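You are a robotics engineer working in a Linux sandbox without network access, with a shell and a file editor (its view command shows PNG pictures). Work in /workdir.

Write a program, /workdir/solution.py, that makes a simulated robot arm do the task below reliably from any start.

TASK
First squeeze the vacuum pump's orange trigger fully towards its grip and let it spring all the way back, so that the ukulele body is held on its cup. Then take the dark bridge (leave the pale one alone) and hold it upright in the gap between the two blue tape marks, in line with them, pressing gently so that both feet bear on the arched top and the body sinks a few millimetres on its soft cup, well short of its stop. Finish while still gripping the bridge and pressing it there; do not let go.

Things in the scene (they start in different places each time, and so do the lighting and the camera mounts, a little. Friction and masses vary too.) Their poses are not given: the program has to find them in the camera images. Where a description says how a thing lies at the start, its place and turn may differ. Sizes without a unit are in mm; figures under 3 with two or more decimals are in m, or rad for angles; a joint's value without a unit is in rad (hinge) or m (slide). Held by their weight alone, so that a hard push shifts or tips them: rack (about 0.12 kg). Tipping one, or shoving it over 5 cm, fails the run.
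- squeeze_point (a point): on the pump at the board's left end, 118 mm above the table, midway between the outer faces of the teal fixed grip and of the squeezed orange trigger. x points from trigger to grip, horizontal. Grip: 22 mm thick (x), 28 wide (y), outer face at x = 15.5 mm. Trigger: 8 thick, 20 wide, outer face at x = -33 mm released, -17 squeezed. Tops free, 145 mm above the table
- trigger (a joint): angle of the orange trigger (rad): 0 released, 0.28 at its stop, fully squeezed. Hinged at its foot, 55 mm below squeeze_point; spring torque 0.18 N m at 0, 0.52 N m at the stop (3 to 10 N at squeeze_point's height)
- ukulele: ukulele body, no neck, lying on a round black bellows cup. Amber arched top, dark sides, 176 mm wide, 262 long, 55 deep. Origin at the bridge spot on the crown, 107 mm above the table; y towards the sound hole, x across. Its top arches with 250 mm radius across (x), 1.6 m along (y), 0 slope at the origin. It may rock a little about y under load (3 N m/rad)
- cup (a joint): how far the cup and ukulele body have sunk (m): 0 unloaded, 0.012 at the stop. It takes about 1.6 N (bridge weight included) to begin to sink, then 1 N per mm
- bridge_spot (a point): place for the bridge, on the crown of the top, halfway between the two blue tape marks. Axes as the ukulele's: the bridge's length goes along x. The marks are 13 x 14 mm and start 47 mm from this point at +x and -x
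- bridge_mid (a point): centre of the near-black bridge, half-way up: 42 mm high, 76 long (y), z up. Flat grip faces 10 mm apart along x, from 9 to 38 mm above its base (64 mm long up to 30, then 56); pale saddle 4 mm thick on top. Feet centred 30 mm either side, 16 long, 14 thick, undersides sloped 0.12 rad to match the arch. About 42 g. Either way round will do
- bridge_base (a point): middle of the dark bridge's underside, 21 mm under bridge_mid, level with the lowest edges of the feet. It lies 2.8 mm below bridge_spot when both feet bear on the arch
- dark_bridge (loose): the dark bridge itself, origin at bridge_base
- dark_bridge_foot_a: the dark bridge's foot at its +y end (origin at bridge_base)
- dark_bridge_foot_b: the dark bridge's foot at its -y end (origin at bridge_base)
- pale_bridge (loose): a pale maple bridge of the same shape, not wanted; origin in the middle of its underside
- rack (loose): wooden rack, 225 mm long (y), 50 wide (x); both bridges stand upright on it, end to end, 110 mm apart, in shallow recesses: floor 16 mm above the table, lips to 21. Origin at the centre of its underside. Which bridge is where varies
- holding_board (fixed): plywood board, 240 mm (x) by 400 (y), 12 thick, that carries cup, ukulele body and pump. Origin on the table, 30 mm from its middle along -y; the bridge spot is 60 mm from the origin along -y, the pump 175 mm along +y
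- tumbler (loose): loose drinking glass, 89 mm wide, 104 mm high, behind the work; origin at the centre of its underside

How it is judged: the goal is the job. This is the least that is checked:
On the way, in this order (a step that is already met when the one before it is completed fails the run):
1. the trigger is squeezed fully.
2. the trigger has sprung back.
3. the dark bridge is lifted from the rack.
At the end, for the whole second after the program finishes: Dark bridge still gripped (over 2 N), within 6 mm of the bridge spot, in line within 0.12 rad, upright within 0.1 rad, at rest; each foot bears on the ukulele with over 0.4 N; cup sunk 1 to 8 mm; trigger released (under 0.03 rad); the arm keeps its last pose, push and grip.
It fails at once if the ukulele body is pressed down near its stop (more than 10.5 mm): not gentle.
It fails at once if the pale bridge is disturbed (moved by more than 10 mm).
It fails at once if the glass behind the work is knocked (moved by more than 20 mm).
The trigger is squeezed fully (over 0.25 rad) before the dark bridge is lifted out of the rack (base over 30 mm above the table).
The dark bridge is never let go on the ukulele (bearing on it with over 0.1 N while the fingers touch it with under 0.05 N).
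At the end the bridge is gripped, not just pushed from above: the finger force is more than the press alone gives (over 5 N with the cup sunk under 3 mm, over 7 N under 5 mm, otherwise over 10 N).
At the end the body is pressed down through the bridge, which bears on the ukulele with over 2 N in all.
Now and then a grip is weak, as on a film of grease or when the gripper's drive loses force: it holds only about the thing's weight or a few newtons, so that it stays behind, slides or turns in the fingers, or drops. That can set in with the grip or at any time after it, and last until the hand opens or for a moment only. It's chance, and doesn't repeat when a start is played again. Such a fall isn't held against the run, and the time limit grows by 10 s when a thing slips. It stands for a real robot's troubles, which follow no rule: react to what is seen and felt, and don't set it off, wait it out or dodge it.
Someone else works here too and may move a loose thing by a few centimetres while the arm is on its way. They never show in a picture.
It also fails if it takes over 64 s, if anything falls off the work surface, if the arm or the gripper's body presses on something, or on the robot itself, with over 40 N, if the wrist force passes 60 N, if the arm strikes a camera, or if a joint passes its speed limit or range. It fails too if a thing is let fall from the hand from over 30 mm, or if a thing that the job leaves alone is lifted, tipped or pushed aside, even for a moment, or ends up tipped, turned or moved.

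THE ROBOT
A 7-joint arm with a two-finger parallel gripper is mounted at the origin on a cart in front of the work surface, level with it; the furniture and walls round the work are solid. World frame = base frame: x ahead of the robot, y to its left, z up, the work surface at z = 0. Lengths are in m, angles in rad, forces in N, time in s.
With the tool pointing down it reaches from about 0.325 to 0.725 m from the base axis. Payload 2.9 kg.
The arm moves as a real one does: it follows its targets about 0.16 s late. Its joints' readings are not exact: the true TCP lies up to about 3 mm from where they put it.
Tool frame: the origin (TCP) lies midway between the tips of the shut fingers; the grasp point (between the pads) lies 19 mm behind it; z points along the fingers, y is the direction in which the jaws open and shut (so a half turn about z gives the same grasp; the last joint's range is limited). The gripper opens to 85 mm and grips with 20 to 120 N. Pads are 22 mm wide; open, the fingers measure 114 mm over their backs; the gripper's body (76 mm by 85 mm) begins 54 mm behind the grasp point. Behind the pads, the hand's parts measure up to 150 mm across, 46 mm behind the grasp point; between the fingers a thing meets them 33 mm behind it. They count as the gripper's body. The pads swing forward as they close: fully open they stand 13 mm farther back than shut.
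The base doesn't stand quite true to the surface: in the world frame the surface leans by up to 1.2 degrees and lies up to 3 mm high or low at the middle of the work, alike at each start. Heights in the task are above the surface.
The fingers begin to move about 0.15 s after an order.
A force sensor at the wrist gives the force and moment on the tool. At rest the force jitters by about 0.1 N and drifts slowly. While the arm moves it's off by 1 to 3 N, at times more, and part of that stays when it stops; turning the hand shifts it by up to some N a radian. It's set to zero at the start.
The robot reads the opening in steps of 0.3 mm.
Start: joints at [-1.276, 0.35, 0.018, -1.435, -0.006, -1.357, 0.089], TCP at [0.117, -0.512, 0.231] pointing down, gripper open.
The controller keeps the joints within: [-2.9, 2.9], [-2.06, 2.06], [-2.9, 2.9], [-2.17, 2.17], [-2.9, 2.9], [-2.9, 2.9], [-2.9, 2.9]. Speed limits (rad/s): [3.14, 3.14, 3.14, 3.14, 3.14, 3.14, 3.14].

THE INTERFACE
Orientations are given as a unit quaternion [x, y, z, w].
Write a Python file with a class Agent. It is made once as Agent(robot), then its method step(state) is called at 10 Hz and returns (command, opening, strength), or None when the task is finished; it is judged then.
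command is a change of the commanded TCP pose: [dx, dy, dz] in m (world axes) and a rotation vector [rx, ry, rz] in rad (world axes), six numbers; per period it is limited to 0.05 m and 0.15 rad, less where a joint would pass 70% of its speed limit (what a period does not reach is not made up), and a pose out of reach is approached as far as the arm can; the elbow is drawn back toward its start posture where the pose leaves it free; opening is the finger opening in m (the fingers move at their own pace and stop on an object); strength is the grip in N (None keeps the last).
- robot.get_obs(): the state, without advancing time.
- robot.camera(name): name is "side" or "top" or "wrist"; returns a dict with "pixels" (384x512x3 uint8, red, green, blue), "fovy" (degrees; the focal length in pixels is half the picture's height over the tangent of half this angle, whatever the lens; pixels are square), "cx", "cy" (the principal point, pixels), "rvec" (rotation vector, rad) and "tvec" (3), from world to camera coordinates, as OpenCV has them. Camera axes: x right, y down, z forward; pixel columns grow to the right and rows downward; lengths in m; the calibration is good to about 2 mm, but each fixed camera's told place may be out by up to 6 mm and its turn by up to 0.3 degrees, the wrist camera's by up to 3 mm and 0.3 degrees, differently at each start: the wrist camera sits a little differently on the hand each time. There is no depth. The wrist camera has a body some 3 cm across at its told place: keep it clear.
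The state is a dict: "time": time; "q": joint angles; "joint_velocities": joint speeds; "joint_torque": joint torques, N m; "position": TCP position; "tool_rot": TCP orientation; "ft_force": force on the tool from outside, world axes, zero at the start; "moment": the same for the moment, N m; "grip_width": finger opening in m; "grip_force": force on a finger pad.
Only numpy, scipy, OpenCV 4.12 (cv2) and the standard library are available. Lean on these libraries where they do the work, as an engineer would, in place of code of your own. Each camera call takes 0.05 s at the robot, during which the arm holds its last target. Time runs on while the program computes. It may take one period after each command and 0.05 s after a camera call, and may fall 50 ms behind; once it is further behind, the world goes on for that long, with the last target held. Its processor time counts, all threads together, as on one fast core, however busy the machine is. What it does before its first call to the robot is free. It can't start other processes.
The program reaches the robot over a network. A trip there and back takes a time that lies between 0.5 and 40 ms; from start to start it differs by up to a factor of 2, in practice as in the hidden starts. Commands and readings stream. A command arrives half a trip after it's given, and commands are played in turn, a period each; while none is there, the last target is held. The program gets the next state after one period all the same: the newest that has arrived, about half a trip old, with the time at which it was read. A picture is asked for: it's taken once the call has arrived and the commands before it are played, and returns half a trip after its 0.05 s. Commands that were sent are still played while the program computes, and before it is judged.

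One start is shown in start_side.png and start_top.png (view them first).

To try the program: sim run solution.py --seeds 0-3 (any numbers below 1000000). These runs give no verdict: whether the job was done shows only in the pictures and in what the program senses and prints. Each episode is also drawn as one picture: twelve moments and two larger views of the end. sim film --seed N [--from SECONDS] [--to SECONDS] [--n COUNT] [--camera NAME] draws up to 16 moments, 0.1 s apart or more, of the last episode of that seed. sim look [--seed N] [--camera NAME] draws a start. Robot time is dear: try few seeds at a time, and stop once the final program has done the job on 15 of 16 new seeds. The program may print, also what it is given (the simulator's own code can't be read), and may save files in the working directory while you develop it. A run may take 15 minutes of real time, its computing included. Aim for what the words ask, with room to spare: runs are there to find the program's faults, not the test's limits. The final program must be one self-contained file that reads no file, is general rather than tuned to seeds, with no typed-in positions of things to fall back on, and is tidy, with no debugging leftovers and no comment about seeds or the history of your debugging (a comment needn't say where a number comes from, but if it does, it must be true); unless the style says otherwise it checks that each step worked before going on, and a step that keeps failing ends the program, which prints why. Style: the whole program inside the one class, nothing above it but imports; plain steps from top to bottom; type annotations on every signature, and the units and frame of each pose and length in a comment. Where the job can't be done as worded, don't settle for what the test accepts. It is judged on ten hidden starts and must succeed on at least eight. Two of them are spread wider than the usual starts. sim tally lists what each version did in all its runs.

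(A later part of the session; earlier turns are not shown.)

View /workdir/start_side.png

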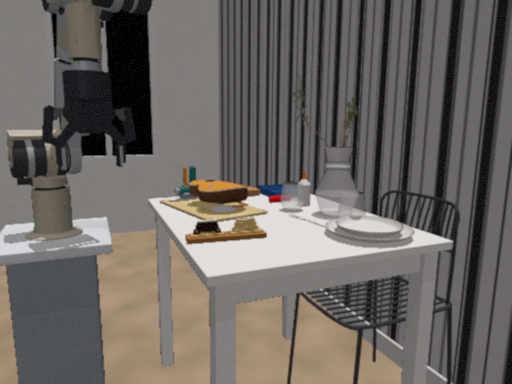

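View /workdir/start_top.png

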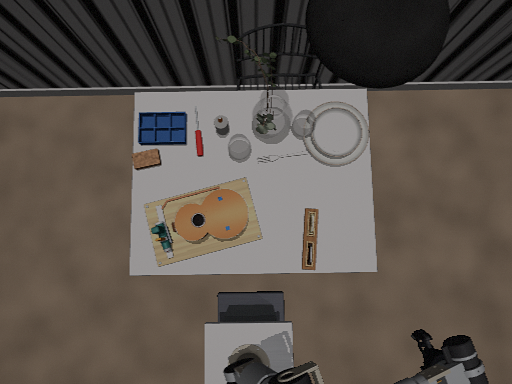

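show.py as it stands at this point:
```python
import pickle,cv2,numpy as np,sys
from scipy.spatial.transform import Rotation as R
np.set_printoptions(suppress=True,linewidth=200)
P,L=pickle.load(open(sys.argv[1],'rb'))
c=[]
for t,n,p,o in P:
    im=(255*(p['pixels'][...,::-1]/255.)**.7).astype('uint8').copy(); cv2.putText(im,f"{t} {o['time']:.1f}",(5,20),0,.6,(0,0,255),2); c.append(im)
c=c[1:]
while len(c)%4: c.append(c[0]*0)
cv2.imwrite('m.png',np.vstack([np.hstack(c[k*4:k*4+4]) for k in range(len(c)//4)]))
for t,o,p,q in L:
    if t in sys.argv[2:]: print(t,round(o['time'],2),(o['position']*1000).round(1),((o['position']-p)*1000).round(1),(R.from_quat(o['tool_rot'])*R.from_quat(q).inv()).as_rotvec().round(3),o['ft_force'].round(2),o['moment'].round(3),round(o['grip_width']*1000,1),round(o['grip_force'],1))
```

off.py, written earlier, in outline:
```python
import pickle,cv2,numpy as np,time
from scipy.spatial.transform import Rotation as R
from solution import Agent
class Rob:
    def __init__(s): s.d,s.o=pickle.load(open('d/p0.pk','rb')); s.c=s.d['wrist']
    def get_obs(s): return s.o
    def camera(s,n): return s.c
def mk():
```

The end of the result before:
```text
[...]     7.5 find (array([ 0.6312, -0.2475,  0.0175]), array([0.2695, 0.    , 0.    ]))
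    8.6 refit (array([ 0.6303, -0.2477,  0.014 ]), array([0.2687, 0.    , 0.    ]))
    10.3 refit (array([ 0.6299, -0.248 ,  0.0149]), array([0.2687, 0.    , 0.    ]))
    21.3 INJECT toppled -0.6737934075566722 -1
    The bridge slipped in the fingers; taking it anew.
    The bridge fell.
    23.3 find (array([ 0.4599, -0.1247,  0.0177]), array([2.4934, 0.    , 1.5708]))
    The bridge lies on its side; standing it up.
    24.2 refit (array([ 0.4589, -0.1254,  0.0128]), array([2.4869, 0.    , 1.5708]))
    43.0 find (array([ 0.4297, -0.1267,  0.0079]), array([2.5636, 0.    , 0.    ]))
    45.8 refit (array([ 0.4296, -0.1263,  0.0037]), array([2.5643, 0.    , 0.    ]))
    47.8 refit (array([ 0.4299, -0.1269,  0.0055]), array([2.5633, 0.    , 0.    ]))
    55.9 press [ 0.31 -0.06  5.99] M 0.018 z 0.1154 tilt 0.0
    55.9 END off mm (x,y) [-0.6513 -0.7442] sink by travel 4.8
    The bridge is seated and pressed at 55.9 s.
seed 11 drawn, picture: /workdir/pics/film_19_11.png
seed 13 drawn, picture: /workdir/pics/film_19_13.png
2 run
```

```bash
cd /workdir; python3 show.py d/rceaf96.pk pick_bridge stand_bridge_up | awk '($2>9.8&&$2<13.5)||($2>35.5&&$2<41)||($2>45.5&&$2<58.5)' | cut -d' ' -f2- | awk 'NR%2==0'; cat > t9.py <<'E'
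from off import *
r,a=mk(); a.camera_shift=0; ims=[]
for f in ('rceaf96','r6afaa5'):
    P,L=pickle.load(open(f'd/{f}.pk','rb'))
    for t,n,c,o in P:
        if n=='wrist' and t=='stand_bridge_up':
            r.c=c; v=a.look('wrist'); b=a.find_bridge(v); print(b[0],a.fit_free(v,b)[1]); ims.append(np.vstack([overlay(a,v,c,b,5,(100,100)),overlay(a,v,dict(pixels=np.dstack([v['dark']*255]*3)),b,5,(100,100))]))
cv2.imwrite('m.png',np.hstack(ims))
E
python3 t9.py; sim film --seed 11 --from 45 --to 60 --n 16 --camera side
```

View /workdir/m.png

View /workdir/pics/part_3_11.png

```text
9.92 [ 442.3 -390.3   31.3] [-0.3 -0.6  1.1] [ 0.    -0.    -0.001] [-0.74 -0.22  1.  ] [-0.01   0.02  -0.005] 45.1 0.0
10.19 [ 442.6 -390.    30.3] [-0.  -0.3  0.1] [-0.    -0.    -0.001] [-0.3  -0.05  1.02] [ 0.006  0.017 -0.   ] 45.1 0.0
10.39 [ 442.7 -389.7   30.2] [ 0.1 -0.1 -0.1] [ 0. -0.  0.] [-0.21  0.01  0.93] [0.    0.016 0.004] 27.9 0.0
10.59 [ 443.  -389.6   30.2] [ 0.4  0.  -0.1] [ 0. -0. -0.] [ 0.01 -0.09  2.92] [ 0.014 -0.01   0.015] 8.6 62.2
10.87 [ 442.7 -389.9   30.1] [ 0.1 -0.3 -0.6] [ 0. -0. -0.] [-0.08 -0.1   1.12] [ 0.014  0.003 -0.002] 9.8 3.3
11.07 [ 442.  -390.3   29.8] [-0.6 -0.6 -6.4] [ 0.001  0.    -0.002] [-0.08 -0.14  1.11] [0.024 0.    0.008] 9.8 2.9
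11.27 [ 439.6 -388.6   32. ] [-3.   1.1 -9.8] [ 0.006  0.007 -0.002] [ 0.34 -0.4   0.38] [-0.006  0.009 -0.003] 9.8 2.6
11.47 [ 440.8 -389.2   38.9] [-1.8  0.4 -3.3] [ 0.003  0.003 -0.002] [-0.07  0.02  0.45] [0.021 0.011 0.006] 9.8 2.1
11.67 [ 441.6 -390.    41.2] [-0.9 -0.4 -0. ] [ 0.001  0.001 -0.001] [-0.04 -0.13  0.29] [0.003 0.022 0.01 ] 9.8 2.8
11.87 [ 441.8 -390.1   41.3] [-0.8 -0.4  2. ] [ 0.001  0.001 -0.001] [-0.21 -0.05  0.64] [-0.01   0.035 -0.009] 9.8 2.9
12.07 [ 442.8 -390.8   41.3] [ 0.2 -1.1  4. ] [-0.002 -0.002 -0.005] [-0.41  0.41  0.87] [ 0.062  0.056 -0.006] 9.8 2.9
12.27 [ 444.2 -391.6   41. ] [ 1.6 -2.   5.7] [-0.004 -0.006 -0.005] [-0.11  0.22  1.52] [0.105 0.041 0.002] 9.8 3.0
12.47 [ 443.7 -391.7   37.2] [ 1.1 -2.   4. ] [-0.004 -0.004 -0.002] [ 0.04 -0.23  1.02] [-0.034 -0.001 -0.   ] 9.8 3.3
12.67 [ 442.5 -390.9   33.6] [-0.1 -1.3  2.4] [-0.001 -0.001 -0.002] [-0.33 -0.36  0.45] [-0.022  0.007 -0.012] 9.8 3.0
12.87 [ 442.5 -390.5   31.7] [-0.1 -0.8  1.5] [-0.    -0.001 -0.002] [-0.87  0.75  6.6 ] [0.216 0.203 0.017] 9.2 36.4
13.07 [ 442.1 -390.2   30.1] [-0.5 -0.6 -0.1] [ 0.     0.    -0.001] [-0.26  0.15  0.86] [-0.005  0.007 -0.008] 26.1 0.0
13.27 [ 442.1 -390.1   29.9] [-0.5 -0.5 -0.3] [ 0.001  0.    -0.001] [-0.1   0.08  0.81] [-0.     0.026 -0.   ] 44.8 0.0
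35.52 [ 465.7 -221.8   48.8] [0.3 0.3 6. ] [ 0. -0. -0.] [ 0.03 -0.13  0.03] [-0.105 -0.223  0.005] 84.9 0.0
35.72 [ 465.5 -222.5   43.7] [-0.  -0.3  0.9] [-0.    -0.    -0.001] [-0.24  0.16  0.79] [-0.105 -0.204  0.008] 84.9 0.0
35.92 [ 465.3 -222.6   42.6] [-0.2 -0.5  1.2] [-0.    -0.    -0.001] [-0.15 -0.16  0.93] [-0.084 -0.214 -0.   ] 84.9 0.0
36.12 [ 465.3 -222.7   40.2] [-0.1 -0.5  5.8] [-0.001 -0.001 -0.001] [-0.18 -0.69  1.03] [-0.094 -0.213 -0.   ] 84.9 0.0
36.32 [ 465.3 -222.6   32.5] [-0.2 -0.5  9.6] [-0.    -0.    -0.001] [-0.17 -0.17  0.87] [-0.096 -0.203 -0.01 ] 84.9 0.0
36.52 [ 465.2 -222.6   21.1] [-0.3 -0.5  9.9] [-0.     0.    -0.001] [0.18 0.01 0.82] [-0.092 -0.207  0.002] 84.9 0.0
36.72 [ 465.1 -222.6   10.5] [-0.3 -0.5  6.3] [-0.     0.    -0.001] [-0.13 -0.29  0.52] [-0.109 -0.222 -0.001] 84.9 0.0
36.92 [ 465.1 -222.6    4.5] [-0.3 -0.5  1.7] [-0.     0.    -0.001] [-0.26 -0.73  0.18] [-0.11  -0.223 -0.004] 84.9 0.0
37.12 [ 465.3 -222.6    2.5] [-0.2 -0.5  1.6] [-0.    -0.    -0.001] [-0.27 -0.21  0.49] [-0.091 -0.205  0.002] 84.9 0.0
37.32 [ 465.2 -222.6    0.5] [-0.2 -0.5  1.6] [-0.    -0.    -0.001] [-0.35 -0.13  0.9 ] [-0.092 -0.22  -0.008] 84.9 0.0
37.52 [ 465.2 -222.6   -1.5] [-0.2 -0.5  1.6] [-0.    -0.    -0.001] [-0.42 -0.34  0.61] [-0.091 -0.202 -0.002] 84.9 0.0
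37.72 [ 465.2 -222.6   -3.5] [-0.3 -0.5  1.6] [-0.     0.    -0.001] [-0.27 -0.18  0.74] [-0.084 -0.212 -0.006] 84.9 0.0
37.92 [ 465.2 -222.6   -5.5] [-0.3 -0.5  1.6] [-0.     0.    -0.001] [-0.29 -0.28  0.93] [-0.098 -0.213  0.009] 84.9 0.0
38.12 [ 465.2 -222.6   -7.5] [-0.3 -0.5  1.6] [-0.     0.    -0.001] [-0.54 -0.12  0.62] [-0.09  -0.217  0.001] 84.9 0.0
38.32 [ 465.2 -222.6   -9.5] [-0.3 -0.5  1.6] [-0.     0.    -0.001] [-0.17 -0.01  0.78] [-0.097 -0.199  0.008] 84.9 0.0
38.52 [ 465.2 -222.6   -9.9] [-0.3 -0.4 -0.1] [-0.     0.001  0.   ] [-0.17  0.08  8.49] [ 0.249  0.151 -0.088] 84.9 3.8
38.72 [ 465.1 -222.6   -9.9] [-0.3 -0.5 -3.6] [-0.     0.001  0.   ] [-0.2   0.06  8.55] [ 0.263  0.146 -0.099] 84.9 3.9
38.92 [ 465.1 -222.5   -9.9] [-0.3 -0.4 -7. ] [ 0.     0.002 -0.   ] [ 1.34 -1.    6.54] [ 0.036 -0.225 -0.051] 84.9 3.0
39.12 [ 464.2 -222.    -7.7] [-1.2  0.2 -4.9] [ 0.002  0.004 -0.001] [-0.09 -0.38  0.97] [-0.097 -0.217 -0.001] 82.6 0.0
39.32 [ 465.6 -221.2   -4. ] [ 0.1  0.9 -1.2] [0.    0.001 0.005] [ 0.14 -1.25  6.34] [-0.067  0.022  0.032] 67.1 67.0
39.52 [ 466.  -220.6   -4.1] [ 0.5  1.5 -1.3] [0.002 0.    0.008] [-0.01 -0.25  1.01] [-0.119 -0.213  0.001] 75.4 2.6
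39.72 [ 465.7 -221.6   -3.8] [ 0.2  0.5 -1.8] [ 0.001 -0.     0.002] [-0.52 -0.2   0.77] [-0.08  -0.246  0.004] 75.7 1.4
39.92 [ 464.7 -222.3   -0. ] [ -0.8  -0.2 -13.9] [0.    0.001 0.   ] [-0.5  -0.56  0.56] [-0.16  -0.213  0.029] 74.2 0.6
40.12 [ 462.4 -222.    19.1] [ -3.1   0.1 -33.8] [0.001 0.006 0.001] [ 0.18  0.58 -0.33] [-0.091 -0.228 -0.006] 49.9 0.0
40.32 [ 463.5 -223.4   59.3] [ -2.   -1.3 -42.9] [-0.002  0.005  0.001] [ 0.11 -0.21  0.88] [-0.085 -0.216 -0.   ] 18.4 0.0
40.52 [ 463.7 -224.2  106. ] [ -1.7  -2.  -35.4] [-0.005  0.004  0.002] [0.7  0.19 0.74] [-0.087 -0.211 -0.   ] 0.0 0.0
40.72 [ 463.7 -224.1  141.1] [ -1.7  -1.9 -16.1] [-0.005  0.003  0.001] [-0.21 -0.03  1.06] [-0.084 -0.216  0.011] 0.0 0.0
45.57 [ 461.9 -224.    42.6] [0.4 0.6 2.3] [ 0. -0. -0.] [-0.16 -0.6   0.77] [-0.122 -0.217 -0.001] 84.9 0.0
45.77 [ 461.5 -224.8   40.6] [ 0.  -0.3  0.6] [-0.    -0.001 -0.001] [-0.62 -0.51  0.7 ] [-0.094 -0.226 -0.011] 84.9 0.0
45.97 [ 461.4 -225.1   39.2] [-0.1 -0.5  4.1] [-0.    -0.    -0.001] [-0.39 -0.26  0.73] [-0.105 -0.195 -0.022] 84.9 0.0
46.17 [ 461.4 -225.    33. ] [-0.2 -0.5  9.4] [-0.    -0.    -0.001] [ 0.25 -0.37  1.07] [-0.119 -0.202 -0.001] 84.9 0.0
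46.37 [ 461.3 -225.    21.5] [-0.3 -0.5 11. ] [-0.     0.    -0.001] [-0.32 -0.27  1.05] [-0.111 -0.206 -0.005] 84.9 0.0
46.57 [ 461.2 -224.9    9.5] [-0.3 -0.4  7.5] [-0.     0.    -0.001] [-0.31 -0.02  0.48] [-0.121 -0.202  0.01 ] 84.9 0.0
46.77 [ 461.2 -225.     2.3] [-0.3 -0.4  2.1] [-0.     0.    -0.001] [-0.14 -0.39  0.73] [-0.103 -0.209 -0.012] 84.9 0.0
46.97 [ 461.3 -225.    -0.1] [-0.2 -0.5  1.7] [-0.001 -0.    -0.001] [-0.42 -0.18  1.06] [-0.109 -0.205 -0.001] 84.9 0.0
47.17 [ 461.3 -225.    -2.1] [-0.2 -0.5  1.7] [-0.    -0.    -0.001] [-0.28 -0.2   0.87] [-0.099 -0.203 -0.004] 84.9 0.0
47.37 [ 461.3 -225.    -4.1] [-0.3 -0.5  1.6] [-0.     0.    -0.001] [-0.54 -0.53  1.21] [-0.114 -0.198 -0.004] 84.9 0.0
47.57 [ 461.3 -225.    -6.2] [-0.3 -0.5  1.6] [-0.     0.    -0.001] [-0.53 -0.34  0.89] [-0.13  -0.212 -0.013] 84.9 0.0
47.77 [ 461.2 -225.    -8.2] [-0.3 -0.4  1.6] [-0.     0.    -0.001] [-0.24 -0.3   0.93] [-0.116 -0.215 -0.02 ] 84.9 0.0
47.97 [ 461.3 -225.    -9.7] [-0.3 -0.5  2. ] [-0.     0.    -0.001] [-0.48  0.29  4.31] [ 0.085 -0.    -0.03 ] 84.9 1.7
48.17 [ 461.2 -225.    -9.9] [-0.3 -0.5 -0.9] [-0.     0.001 -0.   ] [-0.31  0.15  7.77] [ 0.196  0.156 -0.052] 84.9 3.5
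48.37 [ 461.2 -225.    -9.8] [-0.3 -0.5 -6.4] [-0.     0.001 -0.001] [-0.12 -0.22  7.86] [ 0.146  0.138 -0.038] 84.9 3.5
48.57 [ 460.3 -224.5   -9.3] [-1.2  0.1 -6.7] [-0.001  0.005 -0.006] [-0.02 -0.61  0.65] [-0.109 -0.215 -0.013] 84.9 0.0
48.77 [ 460.7 -224.1   -4.6] [-0.8  0.4 -1.9] [0.001 0.003 0.001] [ 0.58 -0.66  7.85] [ 0.199 -0.013 -0.079] 69.8 66.6
48.97 [ 461.2 -223.5   -4.1] [-0.4  1.1 -1.4] [0.    0.002 0.   ] [0.61 0.23 6.26] [ 0.166 -0.129 -0.081] 68.0 65.9
49.17 [ 461.2 -223.4   -3.9] [-0.3  1.1 -7. ] [ 0.001  0.002 -0.   ] [ 0.66 -0.2   2.33] [-0.045 -0.312 -0.049] 67.7 66.5
49.37 [ 458.7 -223.5    5.6] [ -2.8   1.1 -25.5] [ 0.002  0.007 -0.001] [-1.02 -0.51 -0.21] [-0.122 -0.23   0.003] 67.4 67.0
49.57 [ 460.1 -225.4   37.5] [ -1.4  -0.9 -40.1] [-0.002  0.004  0.   ] [-0.88 -0.51  0.94] [-0.128 -0.24  -0.002] 67.4 67.0
49.77 [ 460.3 -226.6   83. ] [ -1.2  -2.1 -41.2] [-0.005  0.003  0.002] [ 0.07 -0.75  1.17] [-0.121 -0.228 -0.014] 67.4 67.0
49.97 [ 460.5 -226.6  126. ] [ -1.   -2.1 -26.3] [-0.005  0.002  0.002] [-0.17 -0.58  0.48] [-0.119 -0.218  0.011] 67.4 67.0
50.17 [ 460.7 -225.9  150.5] [-0.8 -1.4 -7.4] [-0.004  0.001  0.001] [ 0.02 -0.04  0.62] [-0.117 -0.222 -0.   ] 67.4 67.0
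50.37 [ 460.8 -225.3  156.6] [-0.7 -0.8 -1.4] [ 0.001  0.005 -0.003] [-0.23 -0.24  0.58] [-0.12  -0.228 -0.001] 67.4 67.0
50.57 [ 462.2 -225.8  159.4] [ 0.9 -1.5  1.4] [ 0.01   0.021 -0.019] [ 0.24 -0.07  0.8 ] [-0.111 -0.243 -0.009] 67.4 67.0
50.77 [ 461.4 -225.2  158.2] [ 0.5 -1.4  0.2] [ 0.029  0.053 -0.044] [-0.52 -0.69  0.34] [-0.118 -0.221  0.003] 67.4 67.0
50.97 [ 460.1 -226.7  158.3] [-0.3 -3.7  0.3] [ 0.039  0.091 -0.073] [ 0.01 -0.96  0.35] [-0.097 -0.157  0.027] 67.4 67.0
51.17 [ 460.3 -224.9  158.6] [ 0.7 -3.   0.6] [ 0.041  0.13  -0.092] [-1.13 -0.19  0.66] [-0.034 -0.08   0.002] 67.4 67.0
51.37 [ 461.8 -220.2  159.1] [3.1 0.4 1.1] [ 0.028  0.161 -0.095] [0.7  1.03 1.22] [ 0.071 -0.011 -0.003] 67.4 67.0
51.57 [ 460.1 -216.8  159. ] [2.5 2.4 1. ] [ 0.014  0.183 -0.094] [-1.03  0.56  0.71] [0.022 0.149 0.022] 67.4 67.0
51.77 [ 457.1 -215.5  158.6] [0.5 2.3 0.6] [-0.009  0.196 -0.094] [-0.68  0.03  0.71] [-0.029  0.307  0.007] 67.4 66.9
51.97 [ 454.  -214.4  156.7] [-1.7  2.1 -1.3] [-0.039  0.226 -0.106] [-0.14  1.23 -0.29] [-0.011  0.416  0.052] 67.4 66.9
52.17 [ 450.7 -215.1  156.7] [-4.2  0.4 -1.3] [-0.067  0.228 -0.105] [-0.52  0.1   0.1 ] [-0.128  0.468  0.007] 67.4 66.9
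52.37 [ 448.6 -217.6  155.3] [-5.7 -3.  -2.7] [-0.074  0.198 -0.095] [-1.12 -0.63  0.21] [-0.218  0.547 -0.012] 67.4 66.9
52.57 [ 445.6 -218.1  153.8] [-8.3 -3.9 -4.2] [-0.062  0.16  -0.077] [-0.93  0.18 -0.01] [-0.263  0.56   0.017] 67.4 66.9
52.77 [ 445.7 -218.1  154.3] [-8.1 -4.1 -3.7] [-0.05   0.124 -0.055] [-0.97 -0.52  0.34] [-0.314  0.583  0.013] 67.4 66.8
52.97 [ 449.3 -215.5  155.4] [-4.5 -1.6 -2.6] [-0.027  0.098 -0.038] [-1.11 -0.31  0.34] [-0.321  0.547  0.002] 67.4 66.8
53.17 [ 451.4 -213.6  155.2] [-2.4  0.4  0.1] [-0.018  0.091 -0.031] [-0.87 -0.39  0.67] [-0.311  0.57   0.008] 67.4 66.8
53.37 [ 452.5 -212.7  151.2] [-1.2  1.2 11.3] [-0.014  0.086 -0.026] [-1.04  0.22  1.26] [-0.306  0.54   0.023] 67.4 66.8
53.57 [ 453.6 -214.4  134.4] [-0.2 -0.5 22.3] [-0.016  0.085 -0.028] [-1.17  0.02  0.54] [-0.309  0.554  0.015] 67.4 66.8
53.77 [ 453.4 -214.3  106.2] [-0.3 -0.4 27.1] [-0.015  0.086 -0.029] [-1.03 -0.43 -0.45] [-0.322  0.558  0.031] 67.4 66.8
53.97 [ 453.4 -214.5   74.6] [-0.3 -0.6 23.3] [-0.015  0.086 -0.029] [-0.44 -0.09  0.01] [-0.342  0.576  0.01 ] 67.4 66.8
54.17 [ 452.5 -213.2   48.3] [-1.2  0.7 12.3] [-0.012  0.088 -0.029] [-0.78 -0.07  0.14] [-0.338  0.598  0.018] 67.4 66.8
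54.37 [ 451.8 -211.9   34.5] [-2.   2.   1.3] [-0.011  0.09  -0.029] [-0.43  0.04  0.34] [-0.351  0.594  0.013] 67.4 66.8
54.57 [ 452.  -212.2   31.2] [-1.8  1.7 -2. ] [-0.012  0.09  -0.029] [-0.69 -0.41  0.67] [-0.336  0.568  0.002] 67.4 66.8
54.77 [ 452.3 -212.7   30.9] [-1.4  1.2 -1.3] [-0.013  0.089 -0.03 ] [-0.58 -0.45  0.7 ] [-0.333  0.567  0.011] 67.4 66.8
54.97 [ 452.4 -212.8   29.5] [-1.4  1.1 -0.7] [-0.013  0.089 -0.03 ] [-0.62 -0.16  0.61] [-0.32   0.576  0.004] 67.4 66.8
55.17 [ 452.3 -212.8   27.5] [-1.5  1.1 -0.7] [-0.013  0.089 -0.029] [-0.61 -0.09  0.6 ] [-0.331  0.565  0.021] 67.4 66.8
55.37 [ 452.4 -212.9   25.6] [-1.3  1.  -0.6] [-0.013  0.089 -0.03 ] [-0.78 -0.18  0.48] [-0.319  0.561  0.011] 67.4 66.8
55.57 [ 452.4 -212.9   23.5] [-1.4  1.  -0.6] [-0.013  0.089 -0.03 ] [-0.76 -0.16  0.7 ] [-0.317  0.562  0.01 ] 67.4 66.8
55.77 [ 452.5 -213.    21.6] [-1.3  0.9 -0.6] [-0.003  0.094 -0.035] [-0.15  0.15  1.  ] [-0.253  0.568 -0.023] 67.4 67.1
55.97 [ 452.9 -212.8   20.5] [-0.9  1.2  0.3] [-0.007  0.09  -0.032] [-1.79 -0.55  6.02] [ 0.271 -0.004  0.09 ] 67.4 72.9
56.17 [ 453.3 -212.5   20.2] [-0.5  1.4 -0.3] [-0.005  0.087 -0.032] [-2.2  -0.78  8.24] [ 0.441 -0.287  0.11 ] 67.4 76.4
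56.37 [ 453.3 -213.1   18.3] [-0.5  0.8 -2.2] [-0.011  0.09  -0.032] [-0.21 -0.32  0.64] [-0.301  0.514  0.013] 83.2 0.0
56.57 [ 453.1 -213.8   18.4] [-0.7  0.1 -2.1] [-0.012  0.089 -0.033] [-0.67 -0.14  0.7 ] [-0.282  0.502  0.012] 84.9 0.0
56.77 [ 452.9 -213.6   18.3] [-0.8  0.3 -9.7] [-0.012  0.089 -0.032] [-0.49 -0.2   0.94] [-0.308  0.511 -0.001] 84.9 0.0
56.97 [ 452.6 -214.9   29.2] [ -1.2  -1.  -32.4] [-0.012  0.092 -0.034] [-0.63 -0.15  0.4 ] [-0.299  0.546  0.01 ] 84.9 0.0
57.17 [ 453.7 -214.7   65.5] [ -0.1  -0.8 -43.4] [-0.012  0.089 -0.032] [-0.44 -0.83  0.88] [-0.304  0.528  0.013] 84.9 0.0
57.37 [ 453.3 -213.9  108.8] [ -0.4  -0.  -33.7] [-0.012  0.089 -0.032] [-0.31 -1.13  0.97] [-0.283  0.474  0.004] 84.9 0.0
57.57 [ 452.1 -211.7  136.6] [ -1.7   2.2 -13.4] [-0.009  0.091 -0.031] [-0.37  0.18  1.76] [-0.269  0.472  0.018] 84.9 0.0
[ 0.4463 -0.215   0.0118] 0.8221550188491652
[ 0.4429 -0.2164  0.0072] 0.8231798537234043
[ 0.4589 -0.1271  0.0154] 0.8241565231598725
picture: /workdir/pics/part_3_11.png
```

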